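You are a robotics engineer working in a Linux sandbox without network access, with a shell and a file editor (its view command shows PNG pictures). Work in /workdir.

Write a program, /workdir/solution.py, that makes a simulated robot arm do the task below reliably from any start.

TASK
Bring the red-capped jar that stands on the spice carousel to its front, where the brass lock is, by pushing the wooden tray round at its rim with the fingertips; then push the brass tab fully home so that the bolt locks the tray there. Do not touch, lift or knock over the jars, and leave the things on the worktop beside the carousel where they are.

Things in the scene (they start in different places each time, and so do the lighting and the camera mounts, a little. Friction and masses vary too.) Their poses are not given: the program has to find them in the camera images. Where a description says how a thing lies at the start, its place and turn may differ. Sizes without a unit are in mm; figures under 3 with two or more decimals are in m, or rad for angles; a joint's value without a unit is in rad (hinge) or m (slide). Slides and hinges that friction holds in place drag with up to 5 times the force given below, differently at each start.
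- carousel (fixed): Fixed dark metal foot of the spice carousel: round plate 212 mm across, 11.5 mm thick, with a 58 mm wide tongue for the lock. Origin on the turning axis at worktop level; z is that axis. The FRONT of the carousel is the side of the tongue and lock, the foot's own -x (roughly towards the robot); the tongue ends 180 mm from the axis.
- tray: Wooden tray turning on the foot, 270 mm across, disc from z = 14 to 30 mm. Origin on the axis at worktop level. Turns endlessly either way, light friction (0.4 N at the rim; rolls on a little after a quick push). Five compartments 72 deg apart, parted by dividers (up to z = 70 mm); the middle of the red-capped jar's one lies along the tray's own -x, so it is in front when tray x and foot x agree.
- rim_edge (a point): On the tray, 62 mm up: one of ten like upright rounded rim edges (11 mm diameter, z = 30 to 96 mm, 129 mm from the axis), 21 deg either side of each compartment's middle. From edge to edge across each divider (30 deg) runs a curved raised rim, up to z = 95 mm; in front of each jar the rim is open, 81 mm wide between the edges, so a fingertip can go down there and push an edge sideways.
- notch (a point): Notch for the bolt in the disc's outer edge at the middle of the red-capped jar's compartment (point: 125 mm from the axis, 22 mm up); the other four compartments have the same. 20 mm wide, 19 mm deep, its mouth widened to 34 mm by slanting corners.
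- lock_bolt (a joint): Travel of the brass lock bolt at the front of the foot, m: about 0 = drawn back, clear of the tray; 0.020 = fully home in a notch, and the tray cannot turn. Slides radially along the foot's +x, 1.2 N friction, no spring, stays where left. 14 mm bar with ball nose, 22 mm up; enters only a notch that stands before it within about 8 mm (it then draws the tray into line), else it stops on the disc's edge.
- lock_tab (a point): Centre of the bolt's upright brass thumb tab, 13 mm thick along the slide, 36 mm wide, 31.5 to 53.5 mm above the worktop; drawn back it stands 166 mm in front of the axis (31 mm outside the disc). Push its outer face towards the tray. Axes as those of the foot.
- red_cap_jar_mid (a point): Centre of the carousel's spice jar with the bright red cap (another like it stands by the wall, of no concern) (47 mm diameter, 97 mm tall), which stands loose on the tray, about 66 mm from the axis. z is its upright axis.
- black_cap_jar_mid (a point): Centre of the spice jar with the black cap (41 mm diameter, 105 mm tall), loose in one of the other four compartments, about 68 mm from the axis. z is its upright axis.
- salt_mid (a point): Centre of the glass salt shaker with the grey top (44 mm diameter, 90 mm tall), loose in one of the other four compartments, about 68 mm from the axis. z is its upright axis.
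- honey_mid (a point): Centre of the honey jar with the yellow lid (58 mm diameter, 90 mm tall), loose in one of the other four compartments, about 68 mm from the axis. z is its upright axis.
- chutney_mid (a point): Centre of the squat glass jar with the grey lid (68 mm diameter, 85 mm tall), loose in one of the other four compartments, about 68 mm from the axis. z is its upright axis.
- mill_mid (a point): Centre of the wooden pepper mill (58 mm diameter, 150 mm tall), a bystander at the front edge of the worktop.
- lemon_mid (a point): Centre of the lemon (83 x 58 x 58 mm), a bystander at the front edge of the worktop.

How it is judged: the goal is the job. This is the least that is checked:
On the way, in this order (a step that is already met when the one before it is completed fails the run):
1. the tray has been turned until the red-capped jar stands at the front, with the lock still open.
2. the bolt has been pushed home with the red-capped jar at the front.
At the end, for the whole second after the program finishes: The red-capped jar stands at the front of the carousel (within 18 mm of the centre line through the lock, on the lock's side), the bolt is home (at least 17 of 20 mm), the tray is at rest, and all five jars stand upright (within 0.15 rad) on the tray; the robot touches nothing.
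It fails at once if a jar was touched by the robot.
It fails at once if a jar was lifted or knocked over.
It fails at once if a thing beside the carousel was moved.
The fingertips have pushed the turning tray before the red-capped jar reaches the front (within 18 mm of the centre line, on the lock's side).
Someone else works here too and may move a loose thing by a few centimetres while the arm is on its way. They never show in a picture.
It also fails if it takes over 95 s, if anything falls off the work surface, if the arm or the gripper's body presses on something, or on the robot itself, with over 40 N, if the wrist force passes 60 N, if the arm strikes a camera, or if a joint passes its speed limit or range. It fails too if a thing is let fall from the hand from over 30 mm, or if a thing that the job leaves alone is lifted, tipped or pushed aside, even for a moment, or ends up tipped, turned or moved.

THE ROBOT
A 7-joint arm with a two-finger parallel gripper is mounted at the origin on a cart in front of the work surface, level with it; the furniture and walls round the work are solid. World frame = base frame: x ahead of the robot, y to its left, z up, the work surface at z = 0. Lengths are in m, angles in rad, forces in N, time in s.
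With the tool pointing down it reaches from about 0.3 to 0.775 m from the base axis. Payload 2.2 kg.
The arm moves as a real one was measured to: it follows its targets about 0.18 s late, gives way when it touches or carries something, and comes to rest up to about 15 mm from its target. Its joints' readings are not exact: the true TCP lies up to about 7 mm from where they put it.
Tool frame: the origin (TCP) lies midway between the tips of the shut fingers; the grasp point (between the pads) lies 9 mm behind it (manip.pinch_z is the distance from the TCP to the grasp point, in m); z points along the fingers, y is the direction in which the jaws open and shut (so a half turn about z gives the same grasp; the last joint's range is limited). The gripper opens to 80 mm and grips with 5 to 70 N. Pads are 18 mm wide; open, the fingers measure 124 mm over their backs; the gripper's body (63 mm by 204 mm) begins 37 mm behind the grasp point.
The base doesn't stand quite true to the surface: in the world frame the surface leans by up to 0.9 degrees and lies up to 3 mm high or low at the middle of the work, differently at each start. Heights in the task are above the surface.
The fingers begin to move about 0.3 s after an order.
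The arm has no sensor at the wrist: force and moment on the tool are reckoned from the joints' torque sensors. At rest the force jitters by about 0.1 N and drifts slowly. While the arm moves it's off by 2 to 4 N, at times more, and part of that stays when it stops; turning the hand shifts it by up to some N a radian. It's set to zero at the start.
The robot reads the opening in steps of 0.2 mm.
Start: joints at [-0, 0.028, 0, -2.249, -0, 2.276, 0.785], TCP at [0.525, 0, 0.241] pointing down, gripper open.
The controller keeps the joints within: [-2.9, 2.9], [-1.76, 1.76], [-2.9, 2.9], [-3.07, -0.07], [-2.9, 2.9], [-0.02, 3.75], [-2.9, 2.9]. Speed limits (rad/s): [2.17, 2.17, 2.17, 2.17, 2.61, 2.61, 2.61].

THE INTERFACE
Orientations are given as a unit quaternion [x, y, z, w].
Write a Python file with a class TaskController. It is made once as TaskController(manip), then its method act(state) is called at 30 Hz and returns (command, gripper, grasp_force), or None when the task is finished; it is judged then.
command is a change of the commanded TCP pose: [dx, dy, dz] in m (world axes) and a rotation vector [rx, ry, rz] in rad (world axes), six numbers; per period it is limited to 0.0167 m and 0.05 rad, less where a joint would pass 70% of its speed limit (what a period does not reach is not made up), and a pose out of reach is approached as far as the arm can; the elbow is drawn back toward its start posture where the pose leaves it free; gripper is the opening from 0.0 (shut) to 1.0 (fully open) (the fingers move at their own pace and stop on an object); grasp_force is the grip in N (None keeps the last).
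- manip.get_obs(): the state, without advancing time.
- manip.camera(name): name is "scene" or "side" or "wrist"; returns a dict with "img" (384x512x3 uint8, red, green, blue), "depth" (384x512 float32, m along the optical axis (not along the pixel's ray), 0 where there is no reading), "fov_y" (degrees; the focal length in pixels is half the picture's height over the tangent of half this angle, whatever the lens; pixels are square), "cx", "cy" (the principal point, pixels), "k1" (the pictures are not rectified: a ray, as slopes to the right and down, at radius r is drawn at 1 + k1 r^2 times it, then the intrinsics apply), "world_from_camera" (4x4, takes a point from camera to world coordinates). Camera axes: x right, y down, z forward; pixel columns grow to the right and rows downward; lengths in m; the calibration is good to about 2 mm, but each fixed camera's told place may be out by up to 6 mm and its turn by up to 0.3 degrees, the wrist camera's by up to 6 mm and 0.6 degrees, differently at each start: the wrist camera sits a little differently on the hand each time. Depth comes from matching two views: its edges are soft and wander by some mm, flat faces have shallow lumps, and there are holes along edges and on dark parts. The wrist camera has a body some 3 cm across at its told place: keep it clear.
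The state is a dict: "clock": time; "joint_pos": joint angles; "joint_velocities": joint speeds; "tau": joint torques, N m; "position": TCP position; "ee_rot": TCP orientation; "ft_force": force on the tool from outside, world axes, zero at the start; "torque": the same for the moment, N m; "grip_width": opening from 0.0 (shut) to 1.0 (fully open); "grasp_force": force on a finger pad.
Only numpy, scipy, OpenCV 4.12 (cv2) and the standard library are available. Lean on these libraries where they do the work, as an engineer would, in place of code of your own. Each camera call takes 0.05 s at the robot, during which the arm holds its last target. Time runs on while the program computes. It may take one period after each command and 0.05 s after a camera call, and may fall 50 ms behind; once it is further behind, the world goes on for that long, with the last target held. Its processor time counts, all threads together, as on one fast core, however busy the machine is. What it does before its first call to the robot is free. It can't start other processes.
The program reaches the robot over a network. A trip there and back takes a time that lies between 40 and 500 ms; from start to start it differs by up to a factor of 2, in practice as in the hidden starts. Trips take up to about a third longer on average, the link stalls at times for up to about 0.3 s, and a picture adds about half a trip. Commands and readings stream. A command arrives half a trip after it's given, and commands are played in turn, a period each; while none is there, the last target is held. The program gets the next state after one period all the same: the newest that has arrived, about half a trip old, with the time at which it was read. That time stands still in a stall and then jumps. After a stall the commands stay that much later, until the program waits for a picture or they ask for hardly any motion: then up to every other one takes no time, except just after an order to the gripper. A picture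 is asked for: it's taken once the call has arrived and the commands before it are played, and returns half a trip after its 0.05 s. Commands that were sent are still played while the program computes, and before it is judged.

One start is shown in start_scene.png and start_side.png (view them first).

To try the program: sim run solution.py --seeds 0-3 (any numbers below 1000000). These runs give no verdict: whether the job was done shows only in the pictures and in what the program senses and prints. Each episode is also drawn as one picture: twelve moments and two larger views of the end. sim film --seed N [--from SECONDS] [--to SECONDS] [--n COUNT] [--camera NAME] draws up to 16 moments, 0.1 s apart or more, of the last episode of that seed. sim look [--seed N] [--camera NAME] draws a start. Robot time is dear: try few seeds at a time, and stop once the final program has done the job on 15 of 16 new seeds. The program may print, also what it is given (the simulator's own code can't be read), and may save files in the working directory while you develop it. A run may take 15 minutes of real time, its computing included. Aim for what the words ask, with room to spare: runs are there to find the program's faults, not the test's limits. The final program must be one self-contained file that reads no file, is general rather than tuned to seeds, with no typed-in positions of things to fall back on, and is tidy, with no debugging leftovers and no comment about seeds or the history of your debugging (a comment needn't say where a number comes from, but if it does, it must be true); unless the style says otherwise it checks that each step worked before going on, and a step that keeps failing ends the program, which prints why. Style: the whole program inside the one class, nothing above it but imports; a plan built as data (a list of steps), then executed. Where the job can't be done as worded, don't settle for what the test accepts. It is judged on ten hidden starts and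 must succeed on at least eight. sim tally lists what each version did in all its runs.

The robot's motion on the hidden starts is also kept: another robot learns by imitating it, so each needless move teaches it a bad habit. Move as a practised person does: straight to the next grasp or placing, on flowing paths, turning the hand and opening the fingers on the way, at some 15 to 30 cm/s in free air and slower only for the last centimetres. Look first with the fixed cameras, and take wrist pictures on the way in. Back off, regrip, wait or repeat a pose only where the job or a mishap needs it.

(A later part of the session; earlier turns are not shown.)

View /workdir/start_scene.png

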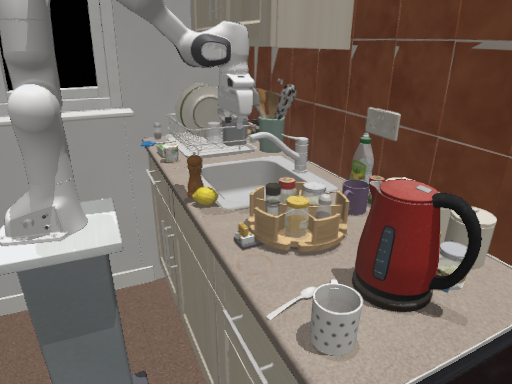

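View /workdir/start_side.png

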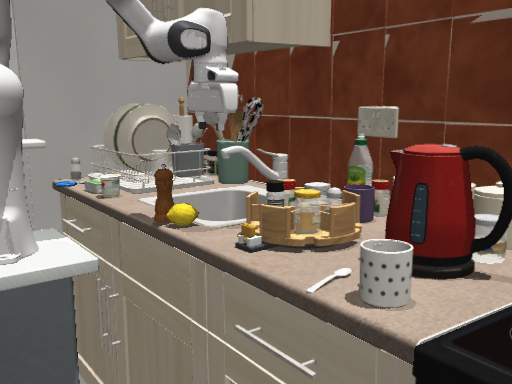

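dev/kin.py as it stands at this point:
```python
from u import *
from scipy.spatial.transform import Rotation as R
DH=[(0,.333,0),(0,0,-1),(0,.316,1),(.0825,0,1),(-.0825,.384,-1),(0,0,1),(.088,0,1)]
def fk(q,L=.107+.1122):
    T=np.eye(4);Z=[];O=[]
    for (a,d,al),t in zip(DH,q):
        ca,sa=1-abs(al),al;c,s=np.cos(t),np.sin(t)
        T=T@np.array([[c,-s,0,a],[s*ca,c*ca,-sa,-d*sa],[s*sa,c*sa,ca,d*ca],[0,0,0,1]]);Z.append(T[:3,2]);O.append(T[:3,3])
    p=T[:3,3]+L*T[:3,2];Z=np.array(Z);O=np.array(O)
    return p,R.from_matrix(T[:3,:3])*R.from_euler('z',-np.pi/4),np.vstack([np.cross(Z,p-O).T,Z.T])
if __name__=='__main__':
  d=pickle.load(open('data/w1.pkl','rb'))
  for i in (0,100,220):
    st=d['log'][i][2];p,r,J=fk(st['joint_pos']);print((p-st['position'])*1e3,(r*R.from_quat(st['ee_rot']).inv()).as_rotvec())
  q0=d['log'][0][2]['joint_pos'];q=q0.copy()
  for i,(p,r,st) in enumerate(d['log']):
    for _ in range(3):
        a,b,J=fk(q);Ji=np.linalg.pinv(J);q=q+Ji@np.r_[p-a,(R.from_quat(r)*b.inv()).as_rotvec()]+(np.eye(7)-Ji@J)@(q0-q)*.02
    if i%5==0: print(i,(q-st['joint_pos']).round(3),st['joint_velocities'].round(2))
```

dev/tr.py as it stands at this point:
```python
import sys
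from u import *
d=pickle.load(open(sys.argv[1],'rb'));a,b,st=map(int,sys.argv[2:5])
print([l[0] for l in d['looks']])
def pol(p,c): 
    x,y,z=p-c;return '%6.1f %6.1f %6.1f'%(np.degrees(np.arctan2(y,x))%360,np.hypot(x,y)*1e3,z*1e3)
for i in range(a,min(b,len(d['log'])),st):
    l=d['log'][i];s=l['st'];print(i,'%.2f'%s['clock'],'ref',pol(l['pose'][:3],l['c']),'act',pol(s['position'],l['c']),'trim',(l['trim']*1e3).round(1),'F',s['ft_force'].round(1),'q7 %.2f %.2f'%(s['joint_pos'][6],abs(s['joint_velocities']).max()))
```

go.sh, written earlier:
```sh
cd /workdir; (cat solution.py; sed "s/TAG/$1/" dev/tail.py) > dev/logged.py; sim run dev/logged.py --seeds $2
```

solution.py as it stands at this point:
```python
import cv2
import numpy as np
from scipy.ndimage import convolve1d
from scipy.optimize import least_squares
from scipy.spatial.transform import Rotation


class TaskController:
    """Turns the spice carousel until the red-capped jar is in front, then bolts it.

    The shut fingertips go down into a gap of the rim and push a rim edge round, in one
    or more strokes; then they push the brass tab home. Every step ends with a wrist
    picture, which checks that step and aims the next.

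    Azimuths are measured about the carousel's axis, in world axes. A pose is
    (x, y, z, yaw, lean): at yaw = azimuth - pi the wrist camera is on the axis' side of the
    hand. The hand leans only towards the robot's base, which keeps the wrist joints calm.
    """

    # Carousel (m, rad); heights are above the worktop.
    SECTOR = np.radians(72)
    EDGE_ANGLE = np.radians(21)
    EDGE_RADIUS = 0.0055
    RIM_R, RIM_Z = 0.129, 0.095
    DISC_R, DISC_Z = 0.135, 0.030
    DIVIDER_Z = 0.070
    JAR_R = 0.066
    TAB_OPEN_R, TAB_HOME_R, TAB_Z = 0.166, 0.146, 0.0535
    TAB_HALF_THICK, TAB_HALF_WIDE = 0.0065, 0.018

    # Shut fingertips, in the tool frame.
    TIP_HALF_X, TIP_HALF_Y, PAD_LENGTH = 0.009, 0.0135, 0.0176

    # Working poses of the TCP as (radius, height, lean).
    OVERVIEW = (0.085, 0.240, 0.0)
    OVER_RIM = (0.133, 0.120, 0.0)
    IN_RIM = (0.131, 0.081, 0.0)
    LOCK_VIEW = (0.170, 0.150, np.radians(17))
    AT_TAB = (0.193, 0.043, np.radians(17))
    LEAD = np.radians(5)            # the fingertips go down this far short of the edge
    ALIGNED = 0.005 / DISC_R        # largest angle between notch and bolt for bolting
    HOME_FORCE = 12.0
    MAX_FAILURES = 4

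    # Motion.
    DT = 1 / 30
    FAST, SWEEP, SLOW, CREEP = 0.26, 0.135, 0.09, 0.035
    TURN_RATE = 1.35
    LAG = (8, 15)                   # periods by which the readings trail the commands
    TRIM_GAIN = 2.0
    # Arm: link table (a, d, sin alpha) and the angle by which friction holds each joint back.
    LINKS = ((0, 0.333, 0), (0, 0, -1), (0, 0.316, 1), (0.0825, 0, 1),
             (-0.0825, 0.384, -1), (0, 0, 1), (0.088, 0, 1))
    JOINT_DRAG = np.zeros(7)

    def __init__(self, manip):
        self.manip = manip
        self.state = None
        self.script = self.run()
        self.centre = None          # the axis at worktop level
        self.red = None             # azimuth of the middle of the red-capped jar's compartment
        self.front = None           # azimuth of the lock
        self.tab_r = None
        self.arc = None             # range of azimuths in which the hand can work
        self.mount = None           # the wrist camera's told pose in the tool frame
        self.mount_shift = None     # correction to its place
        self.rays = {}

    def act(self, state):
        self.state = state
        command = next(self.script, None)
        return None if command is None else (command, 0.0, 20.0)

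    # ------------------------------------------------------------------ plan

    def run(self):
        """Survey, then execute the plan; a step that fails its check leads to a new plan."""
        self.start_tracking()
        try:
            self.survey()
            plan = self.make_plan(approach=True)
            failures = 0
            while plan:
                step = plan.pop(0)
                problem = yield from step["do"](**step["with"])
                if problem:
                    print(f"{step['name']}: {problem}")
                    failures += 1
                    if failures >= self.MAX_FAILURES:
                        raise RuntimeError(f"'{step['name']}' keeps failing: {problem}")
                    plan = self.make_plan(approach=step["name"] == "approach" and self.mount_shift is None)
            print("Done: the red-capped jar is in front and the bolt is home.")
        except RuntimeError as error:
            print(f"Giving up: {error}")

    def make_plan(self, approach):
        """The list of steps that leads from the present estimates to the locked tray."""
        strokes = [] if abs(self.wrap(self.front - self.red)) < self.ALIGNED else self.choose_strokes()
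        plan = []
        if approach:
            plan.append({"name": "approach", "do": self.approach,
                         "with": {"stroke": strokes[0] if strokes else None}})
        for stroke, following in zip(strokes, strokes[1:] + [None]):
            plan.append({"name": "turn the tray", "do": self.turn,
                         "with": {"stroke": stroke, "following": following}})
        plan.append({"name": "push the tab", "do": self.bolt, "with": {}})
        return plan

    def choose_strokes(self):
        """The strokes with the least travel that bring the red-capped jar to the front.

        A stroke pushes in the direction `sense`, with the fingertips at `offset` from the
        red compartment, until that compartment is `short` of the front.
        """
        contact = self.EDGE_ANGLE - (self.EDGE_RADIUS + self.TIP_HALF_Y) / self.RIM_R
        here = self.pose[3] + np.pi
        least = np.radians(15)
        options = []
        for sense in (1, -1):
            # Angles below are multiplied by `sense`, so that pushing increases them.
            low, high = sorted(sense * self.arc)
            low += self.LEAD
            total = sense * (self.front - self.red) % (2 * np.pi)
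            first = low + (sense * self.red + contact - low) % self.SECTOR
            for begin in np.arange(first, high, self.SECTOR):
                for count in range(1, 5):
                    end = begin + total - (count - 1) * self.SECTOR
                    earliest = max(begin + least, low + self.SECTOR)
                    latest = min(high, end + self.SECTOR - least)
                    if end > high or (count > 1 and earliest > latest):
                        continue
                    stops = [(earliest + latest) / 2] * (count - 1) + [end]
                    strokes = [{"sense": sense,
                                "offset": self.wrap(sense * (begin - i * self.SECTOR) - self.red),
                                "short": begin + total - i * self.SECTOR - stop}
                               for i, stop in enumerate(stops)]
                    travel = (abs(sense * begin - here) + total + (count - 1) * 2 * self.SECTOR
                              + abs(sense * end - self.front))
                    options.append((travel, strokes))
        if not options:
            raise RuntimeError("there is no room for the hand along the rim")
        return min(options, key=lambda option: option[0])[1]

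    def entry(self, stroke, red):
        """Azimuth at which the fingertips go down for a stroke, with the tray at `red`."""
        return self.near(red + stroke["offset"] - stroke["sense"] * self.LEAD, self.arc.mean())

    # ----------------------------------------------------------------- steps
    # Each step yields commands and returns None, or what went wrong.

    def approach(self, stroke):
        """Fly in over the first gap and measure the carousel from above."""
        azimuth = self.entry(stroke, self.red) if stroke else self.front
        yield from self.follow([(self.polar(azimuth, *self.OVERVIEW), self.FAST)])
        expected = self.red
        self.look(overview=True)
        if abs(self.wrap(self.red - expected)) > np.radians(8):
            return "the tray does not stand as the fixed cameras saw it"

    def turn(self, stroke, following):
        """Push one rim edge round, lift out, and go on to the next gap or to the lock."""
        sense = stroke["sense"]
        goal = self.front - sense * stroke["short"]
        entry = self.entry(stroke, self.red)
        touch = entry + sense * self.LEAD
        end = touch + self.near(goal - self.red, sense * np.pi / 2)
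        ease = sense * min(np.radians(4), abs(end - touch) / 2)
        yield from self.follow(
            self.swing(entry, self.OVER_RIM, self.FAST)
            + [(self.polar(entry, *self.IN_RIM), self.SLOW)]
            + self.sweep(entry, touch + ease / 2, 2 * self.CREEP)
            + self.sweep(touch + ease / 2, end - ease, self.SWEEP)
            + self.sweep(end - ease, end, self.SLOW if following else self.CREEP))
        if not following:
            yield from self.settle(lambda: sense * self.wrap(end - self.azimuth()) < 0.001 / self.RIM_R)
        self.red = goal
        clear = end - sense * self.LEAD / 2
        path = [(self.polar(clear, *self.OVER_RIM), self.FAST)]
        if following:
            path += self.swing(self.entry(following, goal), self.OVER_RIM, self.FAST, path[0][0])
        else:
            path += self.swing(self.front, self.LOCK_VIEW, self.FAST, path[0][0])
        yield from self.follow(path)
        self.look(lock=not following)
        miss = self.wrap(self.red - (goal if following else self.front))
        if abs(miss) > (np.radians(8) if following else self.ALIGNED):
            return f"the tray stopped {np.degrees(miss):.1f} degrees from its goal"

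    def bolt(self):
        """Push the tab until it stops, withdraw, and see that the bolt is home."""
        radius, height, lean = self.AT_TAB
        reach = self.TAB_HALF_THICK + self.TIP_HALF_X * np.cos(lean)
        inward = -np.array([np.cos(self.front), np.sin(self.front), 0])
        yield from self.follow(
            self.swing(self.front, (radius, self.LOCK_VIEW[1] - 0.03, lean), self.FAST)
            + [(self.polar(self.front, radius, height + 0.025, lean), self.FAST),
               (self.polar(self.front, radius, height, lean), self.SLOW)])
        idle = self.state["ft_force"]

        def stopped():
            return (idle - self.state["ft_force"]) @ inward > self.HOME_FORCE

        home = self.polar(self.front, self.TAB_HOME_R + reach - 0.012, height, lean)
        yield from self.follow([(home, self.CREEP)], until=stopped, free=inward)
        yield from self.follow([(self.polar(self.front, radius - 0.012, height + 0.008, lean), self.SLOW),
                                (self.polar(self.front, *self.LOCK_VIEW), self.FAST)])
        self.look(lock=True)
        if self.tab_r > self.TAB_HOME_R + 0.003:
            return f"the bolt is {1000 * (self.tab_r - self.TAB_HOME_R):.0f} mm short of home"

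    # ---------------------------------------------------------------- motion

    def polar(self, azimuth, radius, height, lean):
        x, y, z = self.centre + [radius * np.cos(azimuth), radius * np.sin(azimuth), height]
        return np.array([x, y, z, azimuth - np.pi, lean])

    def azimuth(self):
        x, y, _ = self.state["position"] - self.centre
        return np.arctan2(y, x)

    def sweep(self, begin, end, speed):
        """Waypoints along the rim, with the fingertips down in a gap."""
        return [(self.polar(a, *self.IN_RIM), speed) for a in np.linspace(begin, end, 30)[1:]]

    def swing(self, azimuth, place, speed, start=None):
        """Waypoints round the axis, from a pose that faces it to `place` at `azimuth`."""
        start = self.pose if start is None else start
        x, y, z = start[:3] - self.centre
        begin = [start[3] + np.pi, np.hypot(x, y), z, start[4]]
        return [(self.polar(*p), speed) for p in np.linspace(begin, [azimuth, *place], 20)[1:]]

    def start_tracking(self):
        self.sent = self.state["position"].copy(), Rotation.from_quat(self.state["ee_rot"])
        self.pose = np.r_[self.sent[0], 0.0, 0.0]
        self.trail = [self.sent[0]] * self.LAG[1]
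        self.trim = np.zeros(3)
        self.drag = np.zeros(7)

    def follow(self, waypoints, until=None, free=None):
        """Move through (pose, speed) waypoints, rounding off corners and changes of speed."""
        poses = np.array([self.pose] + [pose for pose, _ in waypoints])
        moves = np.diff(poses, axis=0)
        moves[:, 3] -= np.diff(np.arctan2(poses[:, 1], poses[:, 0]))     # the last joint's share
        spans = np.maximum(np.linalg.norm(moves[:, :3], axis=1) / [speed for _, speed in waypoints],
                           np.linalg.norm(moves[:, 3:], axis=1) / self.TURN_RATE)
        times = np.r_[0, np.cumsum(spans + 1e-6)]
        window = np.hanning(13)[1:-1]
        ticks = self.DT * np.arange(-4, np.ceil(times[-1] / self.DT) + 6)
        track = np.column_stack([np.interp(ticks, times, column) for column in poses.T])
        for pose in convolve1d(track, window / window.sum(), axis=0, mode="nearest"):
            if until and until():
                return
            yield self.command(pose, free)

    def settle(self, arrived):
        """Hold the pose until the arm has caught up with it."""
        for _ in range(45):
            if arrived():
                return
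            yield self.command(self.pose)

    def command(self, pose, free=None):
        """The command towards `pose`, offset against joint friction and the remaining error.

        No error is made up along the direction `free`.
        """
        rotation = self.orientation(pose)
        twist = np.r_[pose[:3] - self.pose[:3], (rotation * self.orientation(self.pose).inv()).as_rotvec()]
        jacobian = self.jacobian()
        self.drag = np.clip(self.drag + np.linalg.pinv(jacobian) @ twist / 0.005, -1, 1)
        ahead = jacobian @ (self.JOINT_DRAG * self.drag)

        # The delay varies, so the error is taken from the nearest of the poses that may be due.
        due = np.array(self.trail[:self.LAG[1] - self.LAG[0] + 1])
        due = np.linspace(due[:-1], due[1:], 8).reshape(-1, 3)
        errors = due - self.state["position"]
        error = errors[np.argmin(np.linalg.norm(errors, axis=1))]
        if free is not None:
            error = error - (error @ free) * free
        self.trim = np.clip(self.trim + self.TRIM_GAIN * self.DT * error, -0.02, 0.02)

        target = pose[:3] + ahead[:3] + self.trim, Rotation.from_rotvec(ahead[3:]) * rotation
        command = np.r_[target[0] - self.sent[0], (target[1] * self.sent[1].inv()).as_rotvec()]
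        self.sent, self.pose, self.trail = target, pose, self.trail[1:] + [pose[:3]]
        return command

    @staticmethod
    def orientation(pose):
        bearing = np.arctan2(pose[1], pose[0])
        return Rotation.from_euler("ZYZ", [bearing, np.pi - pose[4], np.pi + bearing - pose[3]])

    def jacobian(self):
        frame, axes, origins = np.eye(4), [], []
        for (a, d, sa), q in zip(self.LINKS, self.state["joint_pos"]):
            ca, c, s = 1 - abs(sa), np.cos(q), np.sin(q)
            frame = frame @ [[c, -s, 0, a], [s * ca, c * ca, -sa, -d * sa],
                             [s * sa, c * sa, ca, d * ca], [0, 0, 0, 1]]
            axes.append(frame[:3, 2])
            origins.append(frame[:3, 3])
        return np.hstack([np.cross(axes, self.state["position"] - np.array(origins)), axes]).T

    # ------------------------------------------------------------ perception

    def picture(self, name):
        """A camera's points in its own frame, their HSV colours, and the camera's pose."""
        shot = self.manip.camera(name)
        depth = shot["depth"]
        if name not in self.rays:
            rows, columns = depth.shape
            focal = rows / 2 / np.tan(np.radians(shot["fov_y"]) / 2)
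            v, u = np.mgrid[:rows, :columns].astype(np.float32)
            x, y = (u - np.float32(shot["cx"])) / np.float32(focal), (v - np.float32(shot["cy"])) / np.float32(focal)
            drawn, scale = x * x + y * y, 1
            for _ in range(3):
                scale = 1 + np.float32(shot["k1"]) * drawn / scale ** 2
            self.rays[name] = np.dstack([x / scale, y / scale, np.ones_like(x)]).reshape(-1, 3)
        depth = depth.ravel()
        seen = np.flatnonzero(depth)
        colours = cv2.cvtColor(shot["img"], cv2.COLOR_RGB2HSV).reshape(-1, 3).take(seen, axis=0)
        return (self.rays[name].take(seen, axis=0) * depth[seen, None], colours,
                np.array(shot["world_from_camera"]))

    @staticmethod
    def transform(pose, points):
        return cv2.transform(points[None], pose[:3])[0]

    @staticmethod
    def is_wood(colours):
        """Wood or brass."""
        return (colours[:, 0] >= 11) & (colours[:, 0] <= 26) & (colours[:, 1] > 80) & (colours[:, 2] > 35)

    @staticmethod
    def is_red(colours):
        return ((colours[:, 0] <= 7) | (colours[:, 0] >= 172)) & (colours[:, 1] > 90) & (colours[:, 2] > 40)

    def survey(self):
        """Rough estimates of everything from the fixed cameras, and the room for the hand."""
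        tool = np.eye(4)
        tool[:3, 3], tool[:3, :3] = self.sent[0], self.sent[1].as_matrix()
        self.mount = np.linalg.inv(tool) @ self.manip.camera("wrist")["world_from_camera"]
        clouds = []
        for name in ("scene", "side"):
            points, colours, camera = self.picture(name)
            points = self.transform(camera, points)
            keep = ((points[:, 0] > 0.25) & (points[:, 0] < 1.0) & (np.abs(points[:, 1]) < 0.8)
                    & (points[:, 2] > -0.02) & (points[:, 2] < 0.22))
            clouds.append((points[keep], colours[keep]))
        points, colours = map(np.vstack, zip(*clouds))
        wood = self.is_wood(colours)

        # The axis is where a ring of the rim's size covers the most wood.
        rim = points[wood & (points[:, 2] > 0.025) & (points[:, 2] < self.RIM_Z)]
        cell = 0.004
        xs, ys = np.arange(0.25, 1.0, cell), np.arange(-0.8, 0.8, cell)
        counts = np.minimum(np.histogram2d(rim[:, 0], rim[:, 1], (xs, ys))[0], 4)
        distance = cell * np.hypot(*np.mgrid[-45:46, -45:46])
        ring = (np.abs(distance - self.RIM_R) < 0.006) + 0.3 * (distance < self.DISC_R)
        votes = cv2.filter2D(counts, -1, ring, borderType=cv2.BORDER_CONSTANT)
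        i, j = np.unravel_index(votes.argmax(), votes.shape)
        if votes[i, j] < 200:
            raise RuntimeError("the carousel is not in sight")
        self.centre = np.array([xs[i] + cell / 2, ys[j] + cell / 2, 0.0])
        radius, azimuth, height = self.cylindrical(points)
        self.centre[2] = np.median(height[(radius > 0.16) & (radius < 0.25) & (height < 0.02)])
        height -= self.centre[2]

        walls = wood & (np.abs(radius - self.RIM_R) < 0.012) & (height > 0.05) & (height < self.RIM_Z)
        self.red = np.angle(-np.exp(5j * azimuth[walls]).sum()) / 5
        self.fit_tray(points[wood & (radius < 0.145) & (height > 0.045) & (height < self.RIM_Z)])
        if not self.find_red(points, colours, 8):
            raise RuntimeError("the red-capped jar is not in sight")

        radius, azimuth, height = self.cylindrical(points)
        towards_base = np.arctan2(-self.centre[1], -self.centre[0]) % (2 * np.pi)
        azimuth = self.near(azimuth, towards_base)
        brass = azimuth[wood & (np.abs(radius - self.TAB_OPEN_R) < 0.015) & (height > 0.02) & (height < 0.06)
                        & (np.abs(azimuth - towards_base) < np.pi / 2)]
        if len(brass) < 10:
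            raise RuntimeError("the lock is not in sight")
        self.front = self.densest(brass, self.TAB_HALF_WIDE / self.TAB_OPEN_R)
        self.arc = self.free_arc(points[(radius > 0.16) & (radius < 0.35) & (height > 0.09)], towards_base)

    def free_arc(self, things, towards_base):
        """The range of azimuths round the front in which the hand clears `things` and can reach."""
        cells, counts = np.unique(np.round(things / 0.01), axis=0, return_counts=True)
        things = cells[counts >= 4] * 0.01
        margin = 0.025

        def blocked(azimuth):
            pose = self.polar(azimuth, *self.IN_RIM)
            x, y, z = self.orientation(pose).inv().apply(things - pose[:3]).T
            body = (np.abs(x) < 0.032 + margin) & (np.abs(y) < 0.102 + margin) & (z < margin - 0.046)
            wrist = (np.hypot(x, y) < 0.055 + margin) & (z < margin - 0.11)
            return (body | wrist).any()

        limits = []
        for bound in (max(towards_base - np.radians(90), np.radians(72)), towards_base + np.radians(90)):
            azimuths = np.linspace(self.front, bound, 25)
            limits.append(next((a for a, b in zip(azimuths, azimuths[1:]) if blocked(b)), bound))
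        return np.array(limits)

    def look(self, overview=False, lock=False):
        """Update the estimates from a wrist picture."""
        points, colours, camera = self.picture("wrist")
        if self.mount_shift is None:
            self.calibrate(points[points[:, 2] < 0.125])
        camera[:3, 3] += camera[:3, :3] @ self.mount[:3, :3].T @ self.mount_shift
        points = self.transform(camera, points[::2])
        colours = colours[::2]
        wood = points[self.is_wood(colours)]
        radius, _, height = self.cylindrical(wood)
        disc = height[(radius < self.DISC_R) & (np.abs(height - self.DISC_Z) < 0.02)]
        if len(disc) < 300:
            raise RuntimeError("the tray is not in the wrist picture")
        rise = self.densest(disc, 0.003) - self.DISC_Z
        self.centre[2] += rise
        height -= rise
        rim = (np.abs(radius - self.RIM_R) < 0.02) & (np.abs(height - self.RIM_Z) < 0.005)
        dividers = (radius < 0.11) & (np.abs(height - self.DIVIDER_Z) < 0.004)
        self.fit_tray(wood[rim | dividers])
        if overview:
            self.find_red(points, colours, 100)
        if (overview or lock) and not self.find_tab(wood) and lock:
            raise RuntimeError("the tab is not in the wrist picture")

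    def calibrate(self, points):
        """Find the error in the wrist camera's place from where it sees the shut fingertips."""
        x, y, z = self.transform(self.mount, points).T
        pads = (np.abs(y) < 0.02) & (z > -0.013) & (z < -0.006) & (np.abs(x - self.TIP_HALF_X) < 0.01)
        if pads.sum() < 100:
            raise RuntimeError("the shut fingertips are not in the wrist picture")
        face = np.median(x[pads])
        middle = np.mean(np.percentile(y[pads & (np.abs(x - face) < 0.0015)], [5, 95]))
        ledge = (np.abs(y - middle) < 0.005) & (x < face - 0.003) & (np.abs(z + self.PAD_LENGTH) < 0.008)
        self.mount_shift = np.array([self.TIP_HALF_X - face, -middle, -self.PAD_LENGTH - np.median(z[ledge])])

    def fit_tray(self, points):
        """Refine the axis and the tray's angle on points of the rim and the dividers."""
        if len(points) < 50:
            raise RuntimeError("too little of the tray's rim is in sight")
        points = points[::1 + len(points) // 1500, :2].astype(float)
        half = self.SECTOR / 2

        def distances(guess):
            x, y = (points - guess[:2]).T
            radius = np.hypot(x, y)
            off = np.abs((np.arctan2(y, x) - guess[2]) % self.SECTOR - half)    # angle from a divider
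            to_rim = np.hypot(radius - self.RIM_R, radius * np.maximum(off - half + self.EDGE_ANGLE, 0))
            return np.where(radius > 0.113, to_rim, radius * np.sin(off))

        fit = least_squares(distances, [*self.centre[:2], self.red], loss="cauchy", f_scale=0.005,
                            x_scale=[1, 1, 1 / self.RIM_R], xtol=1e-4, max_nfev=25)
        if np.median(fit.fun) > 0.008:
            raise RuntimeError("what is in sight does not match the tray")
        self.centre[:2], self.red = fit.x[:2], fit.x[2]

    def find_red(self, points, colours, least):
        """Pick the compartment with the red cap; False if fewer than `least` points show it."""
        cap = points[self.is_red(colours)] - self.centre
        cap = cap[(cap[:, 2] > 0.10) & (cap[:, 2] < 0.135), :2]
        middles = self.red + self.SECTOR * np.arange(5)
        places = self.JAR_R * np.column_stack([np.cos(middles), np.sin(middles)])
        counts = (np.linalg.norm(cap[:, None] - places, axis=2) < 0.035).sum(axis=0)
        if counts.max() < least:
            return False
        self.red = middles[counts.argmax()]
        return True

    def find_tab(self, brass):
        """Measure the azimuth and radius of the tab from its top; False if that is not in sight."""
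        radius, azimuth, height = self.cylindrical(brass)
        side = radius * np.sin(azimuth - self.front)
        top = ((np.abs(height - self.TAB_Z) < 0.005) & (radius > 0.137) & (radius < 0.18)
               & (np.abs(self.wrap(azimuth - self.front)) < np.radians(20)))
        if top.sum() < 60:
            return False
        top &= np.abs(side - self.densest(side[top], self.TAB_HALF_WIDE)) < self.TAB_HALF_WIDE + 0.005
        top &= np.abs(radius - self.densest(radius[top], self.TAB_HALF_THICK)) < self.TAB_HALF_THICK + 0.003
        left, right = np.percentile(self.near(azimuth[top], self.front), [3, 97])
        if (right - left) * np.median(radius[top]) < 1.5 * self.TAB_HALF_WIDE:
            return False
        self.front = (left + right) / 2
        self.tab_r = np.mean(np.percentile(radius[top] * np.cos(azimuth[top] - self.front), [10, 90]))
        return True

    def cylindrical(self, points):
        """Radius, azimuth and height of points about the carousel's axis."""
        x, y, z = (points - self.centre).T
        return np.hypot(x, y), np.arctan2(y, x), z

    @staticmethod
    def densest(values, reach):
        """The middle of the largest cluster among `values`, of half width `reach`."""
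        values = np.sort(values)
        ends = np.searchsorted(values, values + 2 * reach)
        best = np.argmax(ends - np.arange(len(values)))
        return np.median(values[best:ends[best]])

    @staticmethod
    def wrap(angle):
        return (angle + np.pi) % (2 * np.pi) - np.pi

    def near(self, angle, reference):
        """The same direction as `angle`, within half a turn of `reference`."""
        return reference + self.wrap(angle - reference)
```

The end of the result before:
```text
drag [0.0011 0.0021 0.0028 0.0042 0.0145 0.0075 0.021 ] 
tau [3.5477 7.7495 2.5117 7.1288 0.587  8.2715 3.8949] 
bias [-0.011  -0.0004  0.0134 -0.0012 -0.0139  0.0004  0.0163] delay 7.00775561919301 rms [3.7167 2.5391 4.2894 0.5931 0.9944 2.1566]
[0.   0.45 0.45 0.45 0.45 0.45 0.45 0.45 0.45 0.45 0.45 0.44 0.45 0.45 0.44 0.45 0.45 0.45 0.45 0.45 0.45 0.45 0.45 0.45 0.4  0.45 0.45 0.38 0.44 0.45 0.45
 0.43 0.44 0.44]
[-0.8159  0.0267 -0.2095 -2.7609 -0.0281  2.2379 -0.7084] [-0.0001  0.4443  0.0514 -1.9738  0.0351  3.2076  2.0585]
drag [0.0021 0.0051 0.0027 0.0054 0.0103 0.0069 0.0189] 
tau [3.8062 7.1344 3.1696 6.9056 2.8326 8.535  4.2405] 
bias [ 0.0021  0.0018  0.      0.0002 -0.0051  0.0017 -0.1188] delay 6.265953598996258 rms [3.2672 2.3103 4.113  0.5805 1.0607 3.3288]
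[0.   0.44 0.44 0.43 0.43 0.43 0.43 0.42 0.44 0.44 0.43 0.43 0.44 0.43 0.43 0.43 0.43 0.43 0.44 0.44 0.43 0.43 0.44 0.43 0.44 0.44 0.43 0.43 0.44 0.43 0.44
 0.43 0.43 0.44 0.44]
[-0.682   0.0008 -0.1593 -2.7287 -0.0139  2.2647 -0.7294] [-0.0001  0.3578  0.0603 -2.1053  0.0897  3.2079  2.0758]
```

```bash
cd /workdir; cat > dev/pl.py <<'E'
import numpy as np,cv2
def plot(rows,fn='a.png',W=1800,H=170):
    out=[]
    for name,cs,sc in rows:
        im=np.full((H,W,3),255,np.uint8);cv2.line(im,(0,H//2),(W,H//2),(180,180,180));cv2.line(im,(0,0),(W,0),(0,0,0))
        for g in(H//4,3*H//4):cv2.line(im,(0,g),(W,g),(230,230,230))
        for c,col in zip(cs,[(255,0,0),(0,0,255),(0,150,0),(0,0,0)]):
            cv2.polylines(im,[np.column_stack([np.arange(len(c))*W/len(c),H/2-np.clip(c/sc,-1,1)*H/2]).astype(np.int32)],False,col,1,cv2.LINE_AA)
        cv2.putText(im,'%s +-%g'%(name,sc),(3,15),0,.5,(0,0,0));out.append(im)
    cv2.imwrite(fn,np.vstack(out))
E
cat > dev/fit2.py <<'E'
exec(open('dev/fit.py').read().split('def model')[0])
from pl import plot
Q,qm,J,L=D[0];t=np.arange(len(Q));Qd=np.column_stack([np.interp(t-10,t,c) for c in Q.T])
P=np.array([l['p'] for l in L]);Pd=np.column_stack([np.interp(t-10,t,c) for c in P.T]);Pm=np.array([l['st']['position'] for l in L])
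plot([('q%d'%(j+1),[Qd[:,j]-qm[:,j],np.gradient(Qd[:,j])*30*.05,np.gradient(qm[:,j])*30*.05],.04 if j!=6 else .1) for j in range(7)]+[('xyz',list((Pd-Pm).T),.02)])
E
python dev/fit2.py data/I_1385_4347.pkl
```

View /workdir/a.png

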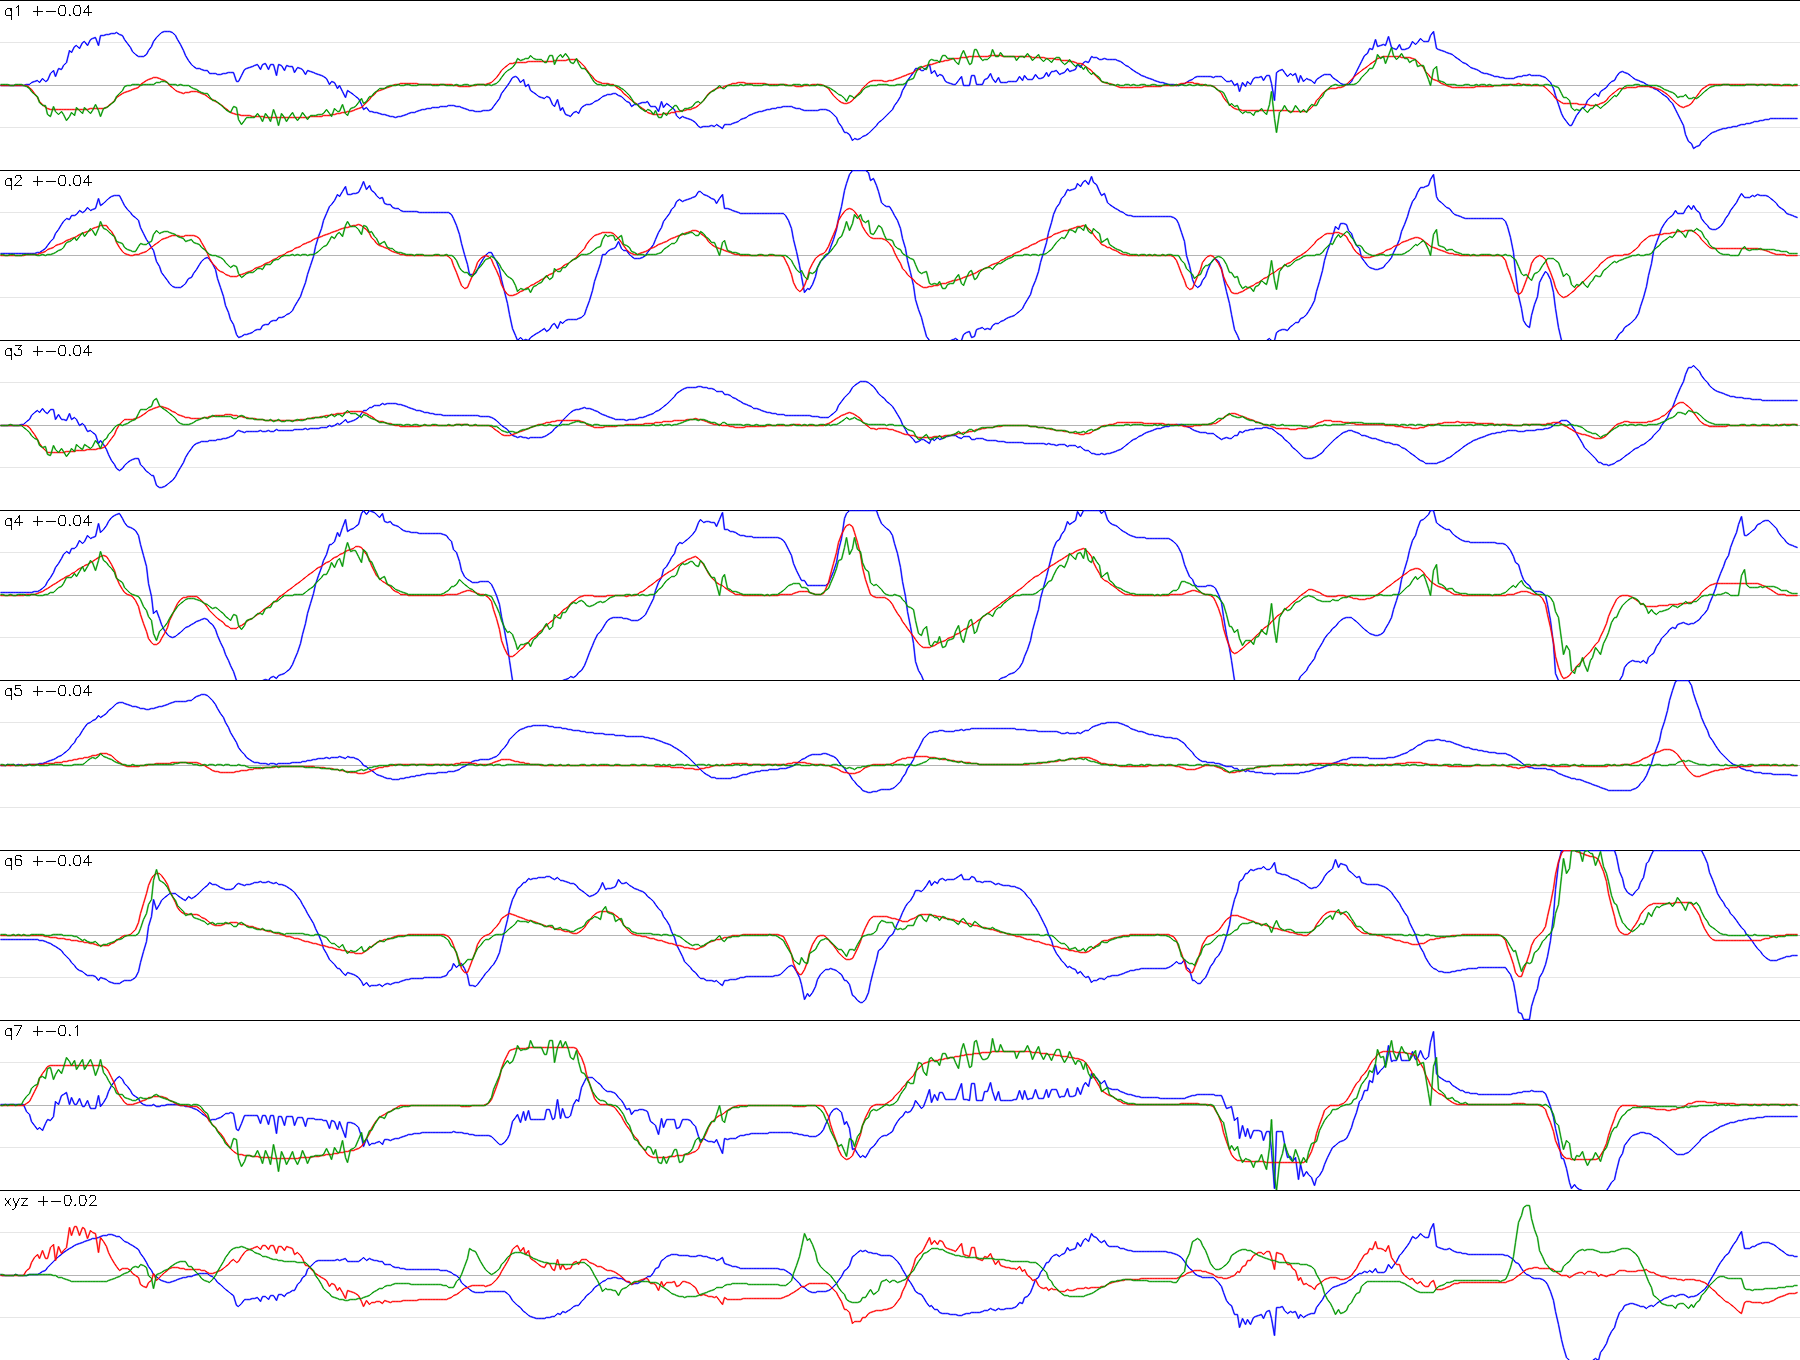

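```bash
cd /workdir; cat > dev/fit3.py <<'E'
exec(open('dev/fit.py').read().split('def model')[0])
from pl import plot
def model(X,Q,J,d):
    # X: batch x params
    n=len(X);t=np.arange(len(Q));Qd=np.stack([np.column_stack([np.interp(t-dd,t,c) for c in Q.T]) for dd in d],1)
    kq,bq,f=X[:,:7],X[:,7:14],X[:,14:21];kx=np.repeat(X[:,21:23],3,1);bx=np.repeat(X[:,23:25],3,1)
    q=Qd[0].copy();out=[];v=np.zeros((n,7));I=np.eye(7)
    for u,j in zip(Qd,J):
        K=np.einsum('ai,na,aj->nij',j,kx,j)+kq[:,None]*I;B=np.einsum('ai,na,aj->nij',j,bx,j)+bq[:,None]*I+K/30
        tau=np.einsum('nij,nj->ni',K,u-q)
        for _ in range(8):
            for i in range(7):
                r=tau[:,i]-(B[:,i]*v).sum(1)+B[:,i,i]*v[:,i];v[:,i]=np.sign(r)*np.maximum(abs(r)-f[:,i],0)/B[:,i,i]
        q=q+v/30;out.append(q)
    return np.stack(out,1)
W=np.array([1,1,1,.2,.2,.1])*1e3
x0=np.r_[40,30,50,25,35,25,10,4,6,5,5,3,2,1,.6,.8,.6,.9,.5,.4,.2,400,15,37,2]
for Q,qm,J,L in D:
    Q,qm,J=Q[:500],qm[:500],J[:500]
    def batch(Z):
        m=model(x0*np.exp(Z[:,:25]),Q,J,Z[:,25]);E=np.einsum('tij,ntj->nti',J,m-qm)*W
        return np.hstack([E.reshape(len(Z),-1),Z[:,:25]*np.r_[[30]*14,[3]*7,8,8,8,8]])
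    def jac(z):
        r=batch(np.vstack([z,z+np.eye(26)*.01]));return (r[1:]-r[0]).T/.01
    r=least_squares(lambda z:batch(z[None])[0],np.r_[np.zeros(25),5.],jac,loss='soft_l1',max_nfev=20)
    x=x0*np.exp(r.x[:25]);E=r.fun[:-25].reshape(-1,6)
    print('kq',x[:7],'\nbq',x[7:14],'\nf',x[14:21],'\nkx,bx',x[21:],'delay',r.x[25],'rms',E.std(0))
plot([('res',list(E[:,:3].T),10),('res',list(E[:,3:].T),10)])
E
time python dev/fit3.py data/I_*
```

```text
kq [40.2988 31.3005 47.3003 21.3235 34.2605 37.894  14.1932] 
bq [3.9716 5.7151 4.9928 5.0502 3.0242 2.0149 0.9824] 
f [0.7062 0.6285 0.5187 0.9188 0.8722 0.573  0.6688] 
kx,bx [316.1344  13.1322   5.6761   0.8037] delay 7.841841079517471 rms [1.0433 1.7319 1.5719 0.4275 0.4809 1.2125]
kq [39.5875 24.262  50.561  25.5903 34.7303 26.5017 13.9268] 
bq [3.8846 5.9438 5.0113 4.9794 3.0427 2.0013 0.9804] 
f [0.8779 0.5527 0.6319 1.013  0.8988 0.3815 0.2371] 
kx,bx [363.2571  32.633    3.3086   1.7102] delay 7.577219846462408 rms [1.002  1.4342 1.4303 0.6449 0.6166 3.4943]

real	0m38.466s
user	0m47.586s
sys	0m0.160s
```

```bash
cd /workdir; python - <<'E'
s=open('solution.py').read()
a=s.index("    LAG = ");b=s.index("    def __init__")
s=s[:a]+'''    LAG = (9, 14)                   # least and most periods by which readings trail commands
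    TRIM_GAIN = 1.6

    # Arm: links as (a, d, sin alpha), and a spring-damper-friction model fitted to its motion.
    LINKS = ((0, 0.333, 0), (0, 0, -1), (0, 0.316, 1), (0.0825, 0, 1),
             (-0.0825, 0.384, -1), (0, 0, 1), (0.088, 0, 1))
    JOINT_STIFFNESS = np.diag([40, 30, 50, 25, 35, 30, 12])
    TOOL_STIFFNESS = np.diag([340, 340, 340, 15, 15, 15])
    JOINT_DAMPING = np.array([4, 6, 5, 5, 3, 2, 1])
    JOINT_FRICTION = np.array([0.75, 0.58, 0.5, 0.92, 0.6, 0.45, 0.3])
    KEPT_LAG = 0.06                 # seconds of the damping's lag that are not made up

'''+s[b:]
a=s.index("        self.drag = np.clip");b=s.index("        # The delay varies")
s=s[:a]+'''        rates = np.linalg.pinv(jacobian, rcond=0.02) @ twist / self.DT
        self.drag = np.clip(self.drag + 0.5 * np.tanh(rates / 0.05), -1, 1)
        stiffness = self.JOINT_STIFFNESS + jacobian.T @ self.TOOL_STIFFNESS @ jacobian
        torques = self.JOINT_FRICTION * self.drag + self.JOINT_DAMPING * rates
        ahead = jacobian @ (np.linalg.solve(stiffness, torques) - self.KEPT_LAG * rates)

'''+s[b:]
open('solution.py','w').write(s)
E
cat > dev/osim.py <<'E'
import sys;sys.path.insert(0,'.')
from kin import *
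from pl import plot
from solution import TaskController as TC
PS=[dict(kq=[40.3,31.3,47.3,21.3,34.3,37.9,14.2],bq=[4,5.7,5,5,3,2,1],f=[.7,.63,.52,.92,.87,.57,.67],kx=[316,13],bx=[5.7,.8],d=8),
dict(kq=[39.6,24.3,50.6,25.6,34.7,26.5,13.9],bq=[3.9,5.9,5,5,3,2,1],f=[.88,.55,.63,1.01,.9,.38,.24],kx=[363,32],bx=[3.3,1.7],d=7)]
def sim(P,C=TC,c=(.56,-.3,0)):
    s=C(None);q0=np.array([0,.027,0,-2.248,0,2.276,.785]);q=q0.copy();qc=q0.copy();v=np.zeros(7);hist=[q]*P['d'];log=[];peak=[0]
    def st(q): p,r,_=fk(q);return dict(position=p,ee_rot=r.as_quat(),joint_pos=q,ft_force=np.zeros(3))
    s.state=st(q);s.centre=np.array(c);s.start_tracking();R_=np.radians;s.front=R_(180)
    def run():
        yield from s.follow([(s.polar(R_(100),*s.OVERVIEW),s.FAST)])
        for a,b in((100,215),(143,200),(225,85),(160,110)):
            a,b=R_(a),R_(b);g=np.sign(b-a)
            yield from s.follow(s.swing(a,s.OVER_RIM,s.FAST)+[(s.polar(a,*s.IN_RIM),s.SLOW)]+s.sweep(a,a+g*.12,.07)+s.sweep(a+g*.12,b-g*.07,s.SWEEP)+s.sweep(b-g*.07,b,s.CREEP))
            for i in range(15): yield s.command(s.pose)
            yield from s.follow([(s.polar(b,*s.OVER_RIM),s.FAST)])
        yield from s.follow(s.swing(s.front,s.LOCK_VIEW,s.FAST))
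        yield from s.follow([(s.polar(s.front,.193,.068,R_(17)),s.FAST),(s.polar(s.front,*s.AT_TAB),s.SLOW),(s.polar(s.front,.15,.043,R_(17)),s.CREEP)])
        for i in range(15): yield s.command(s.pose)
    for cmd in run():
        a,b,J=fk(qc);tp=a+cmd[:3];tr=R.from_rotvec(cmd[3:])*b;qn=qc.copy()
        for _ in range(3):
            a,b,J=fk(qn);Ji=np.linalg.pinv(J);qn=qn+Ji@np.r_[tp-a,(tr*b.inv()).as_rotvec()]+(np.eye(7)-Ji@J)@(q0-qn)*.001
        sp=max(abs(qn-qc)*30/np.array([2.17]*4+[2.61]*3));peak.append(sp);qc=qc+(qn-qc)*min(1,.7/max(sp,1e-9))
        _,_,j=fk(q);K=j.T@np.diag(np.repeat(P['kx'],3))@j+np.diag(P['kq']);B=j.T@np.diag(np.repeat(P['bx'],3))@j+np.diag(P['bq'])+K/30
        tau=K@(qc-q)
        for _ in range(10):
            for i in range(7):
                r=tau[i]-B[i]@v+B[i,i]*v[i];v[i]=np.sign(r)*max(abs(r)-P['f'][i],0)/B[i,i]
        q=q+v/30;hist.append(q);s.state=st(hist[-P['d']]);log.append((s.pose[:3],s.state['position'],s.trim.copy()))
    ref,act,trim=map(np.array,zip(*log));r,a,z=s.cylindrical(ref);r2,a2,z2=s.cylindrical(act);d=P['d']+2
    er=(r2[d:]-r[:-d])*1e3;ez=(z2[d:]-z[:-d])*1e3;et=s.wrap(a2[d:]-a[:-d])*131;m=z[:-d]<.1
    print('r rms %.1f max %.1f  z rms %.1f max %.1f t rms %.1f peak %.2f'%(er[m].std(),abs(er[m]).max(),ez[m].std(),abs(ez[m]).max(),et[m].std(),max(peak)))
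    return [('r,z,t',[er,ez,et,(z[:-d]-.1)*100],10),('trim',list(trim.T*1e3),10),('peak',[np.array(peak)],1)]
if __name__=='__main__':
    plot(sim(PS[0])+sim(PS[1]))
    for g in (0,.8,2.5):
        C=type('C',(TC,),dict(TRIM_GAIN=g));print(g);sim(PS[0],C);sim(PS[1],C)
E
python dev/osim.py
```

View /workdir/a.png

```text
r rms 1.1 max 2.7  z rms 1.5 max 7.0 t rms 2.3 peak 0.76
r rms 0.9 max 2.2  z rms 1.5 max 7.1 t rms 2.8 peak 0.75
0
r rms 0.8 max 2.3  z rms 1.5 max 7.4 t rms 2.6 peak 0.75
r rms 0.8 max 2.1  z rms 1.5 max 7.3 t rms 3.2 peak 0.75
0.8
r rms 1.0 max 2.5  z rms 1.5 max 7.1 t rms 2.3 peak 0.75
r rms 0.9 max 2.1  z rms 1.5 max 7.1 t rms 2.9 peak 0.74
2.5
r rms 1.2 max 3.2  z rms 1.7 max 7.2 t rms 2.3 peak 0.75
r rms 1.0 max 2.4  z rms 1.6 max 7.2 t rms 2.6 peak 0.75
```

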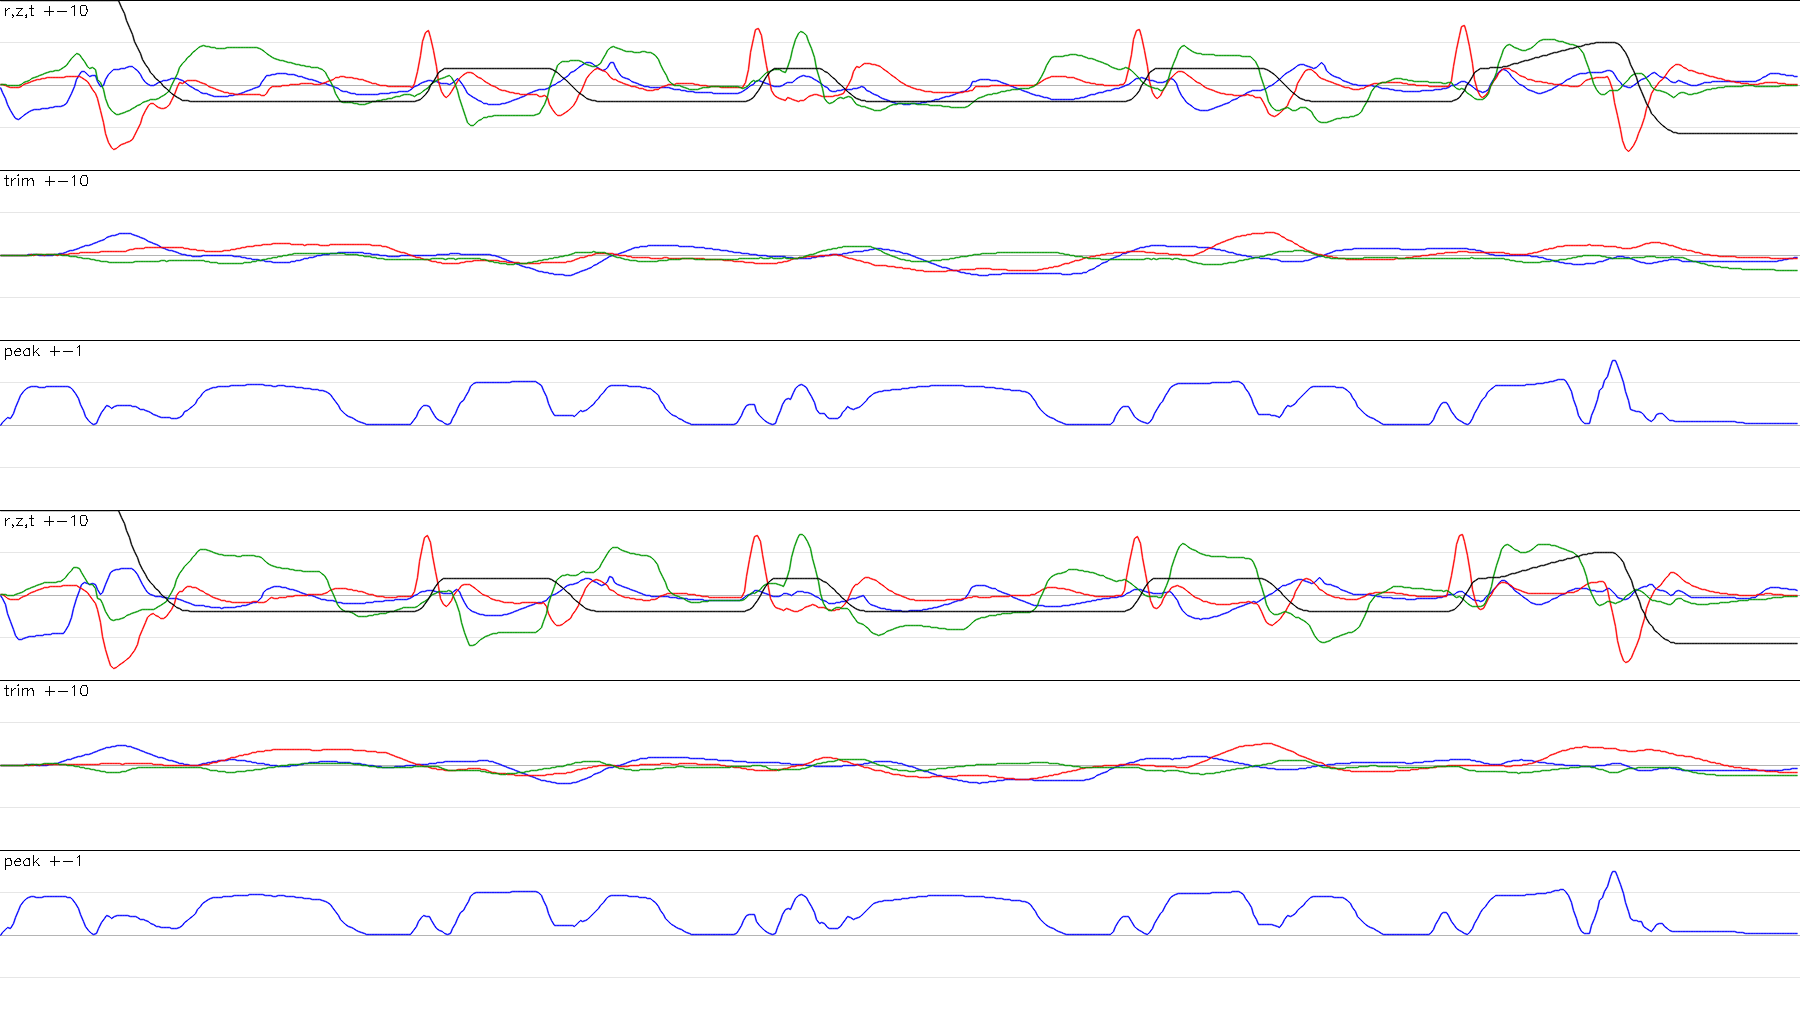

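```bash
cd /workdir; python - <<'E'
s=open('solution.py').read()
s=s.replace("LAG = (9, 14) ","LAG = (7, 13) ").replace("HOME_FORCE = 12.0","PUSH_LIMIT = 16.0               # N")
a=s.index("        yield from self.follow(\n            self.swing(self.front, (radius");b=s.index("        self.look(lock=True)")
s=s[:a]+'''        home = self.TAB_HOME_R + reach
        yield from self.follow([(self.polar(self.front, radius, height + 0.03, lean), self.SWEEP),
                                (self.polar(self.front, radius, height, lean), self.SLOW)])
        idle = self.state["ft_force"]

        def stopped():
            speed = self.jacobian()[:3] @ self.state["joint_velocities"] @ inward
            return ((self.cylindrical(self.state["position"])[0] < home + 0.005 and speed < 0.008)
                    or (idle - self.state["ft_force"]) @ inward > self.PUSH_LIMIT)

        # The arm gives way, so its target has to go well past home.
        yield from self.follow([(self.polar(self.front, home - 0.035, height, lean), self.CREEP)],
                               until=stopped, free=inward)
        yield from self.follow([(self.polar(self.front, home + 0.012, height + 0.004, lean), self.SWEEP),
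                                (self.polar(self.front, *self.LOCK_VIEW), 0.7 * self.FAST)], free=inward)
'''+s[b:]
s=s.replace('''        points, colours, camera = self.picture("wrist")
''','''        points, colours, camera = self.picture("wrist")
        self.trail = [self.pose[:3]] * self.LAG[1]      # the arm has caught up meanwhile
        self.state = self.manip.get_obs()
''')
open('solution.py','w').write(s)
E
bash dev/go.sh B 0-2;  python dev/tr.py data/B_1385_4347.pkl 40 430 4
```

```text
seed 0: stopped at 2.04 s: the program stopped with an error, or used up its computing time (2.04 s)
  peaks (forces smoothed over 0.04 s; joint_speed as a share of its limit): {'wrist_N': 1.82, 'joint_speed': 0.26}
  printed:
    Traceback (most recent call last):
      File "/workdir/dev/logged.py", line 529, in act
        r=super().act(st)
      File "/workdir/dev/logged.py", line 76, in act
        command = next(self.script, None)
      File "/workdir/dev/logged.py", line 90, in run
        problem = yield from step["do"](**step["with"])
                  ^^^^^^^^^^^^^^^^^^^^^^^^^^^^^^^^^^^^^
      File "/workdir/dev/logged.py", line 161, in approach
        self.look(overview=True)
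        ~~~~~~~~~^^^^^^^^^^^^^^^
      File "/workdir/dev/logged.py", line 544, in look
        r=super().look(*a,**k);s.show('look');s.looks.append((len(s.log),s.centre.copy(),s.red,s.front));return r
      File "/workdir/dev/logged.py", line 416, in look
        self.state = self.manip.get_obs()
                     ^^^^^^^^^^^^^^^^^^
    AttributeError: 'Cam' object has no attribute 'get_obs'
    0.0 survey [ 541.9 -337.2    2.9] red 34.7 front 151.9 tab None
     arc [ 72. 238.]
     strokes [(1, 114, 0)]
seed 1: stopped at 2.03 s: the program stopped with an error, or used up its computing time (2.03 s)
  peaks (forces smoothed over 0.04 s; joint_speed as a share of its limit): {'wrist_N': 1.66, 'joint_speed': 0.24}
  printed:
    Traceback (most recent call last):
      File "/workdir/dev/logged.py", line 529, in act
        r=super().act(st)
      File "/workdir/dev/logged.py", line 76, in act
        command = next(self.script, None)
      File "/workdir/dev/logged.py", line 90, in run
        problem = yield from step["do"](**step["with"])
                  ^^^^^^^^^^^^^^^^^^^^^^^^^^^^^^^^^^^^^
      File "/workdir/dev/logged.py", line 161, in approach
        self.look(overview=True)
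        ~~~~~~~~~^^^^^^^^^^^^^^^
      File "/workdir/dev/logged.py", line 544, in look
        r=super().look(*a,**k);s.show('look');s.looks.append((len(s.log),s.centre.copy(),s.red,s.front));return r
      File "/workdir/dev/logged.py", line 416, in look
        self.state = self.manip.get_obs()
                     ^^^^^^^^^^^^^^^^^^
    AttributeError: 'Cam' object has no attribute 'get_obs'
    0.0 survey [ 555.8 -254.6   -1.1] red 337.9 front 185.3 tab None
     arc [ 72. 245.]
     strokes [(-1, 186, 90), (-1, 258, 0)]
seed 2: stopped at 2.13 s: the program stopped with an error, or used up its computing time (2.13 s)
  peaks (forces smoothed over 0.04 s; joint_speed as a share of its limit): {'wrist_N': 1.78, 'joint_speed': 0.34}
  printed:
    Traceback (most recent call last):
      File "/workdir/dev/logged.py", line 529, in act
        r=super().act(st)
      File "/workdir/dev/logged.py", line 76, in act
        command = next(self.script, None)
      File "/workdir/dev/logged.py", line 90, in run
        problem = yield from step["do"](**step["with"])
                  ^^^^^^^^^^^^^^^^^^^^^^^^^^^^^^^^^^^^^
      File "/workdir/dev/logged.py", line 161, in approach
        self.look(overview=True)
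        ~~~~~~~~~^^^^^^^^^^^^^^^
      File "/workdir/dev/logged.py", line 544, in look
        r=super().look(*a,**k);s.show('look');s.looks.append((len(s.log),s.centre.copy(),s.red,s.front));return r
      File "/workdir/dev/logged.py", line 416, in look
        self.state = self.manip.get_obs()
                     ^^^^^^^^^^^^^^^^^^
    AttributeError: 'Cam' object has no attribute 'get_obs'
    0.0 survey [ 559.4 -247.4   -4. ] red 211.0 front 154.9 tab None
     arc [ 72. 246.]
     strokes [(-1, 203, 0)]
seed 0 drawn, picture: /workdir/pics/film_18_0.png
seed 1 drawn, picture: /workdir/pics/film_18_1.png
seed 2 drawn, picture: /workdir/pics/film_18_2.png
3 run
Traceback (most recent call last):
  File "/workdir/dev/tr.py", line 3, in <module>
    d=pickle.load(open(sys.argv[1],'rb'));a,b,st=map(int,sys.argv[2:5])
                  ~~~~^^^^^^^^^^^^^^^^^^
FileNotFoundError: [Errno 2] No such file or directory: 'data/B_1385_4347.pkl'
```

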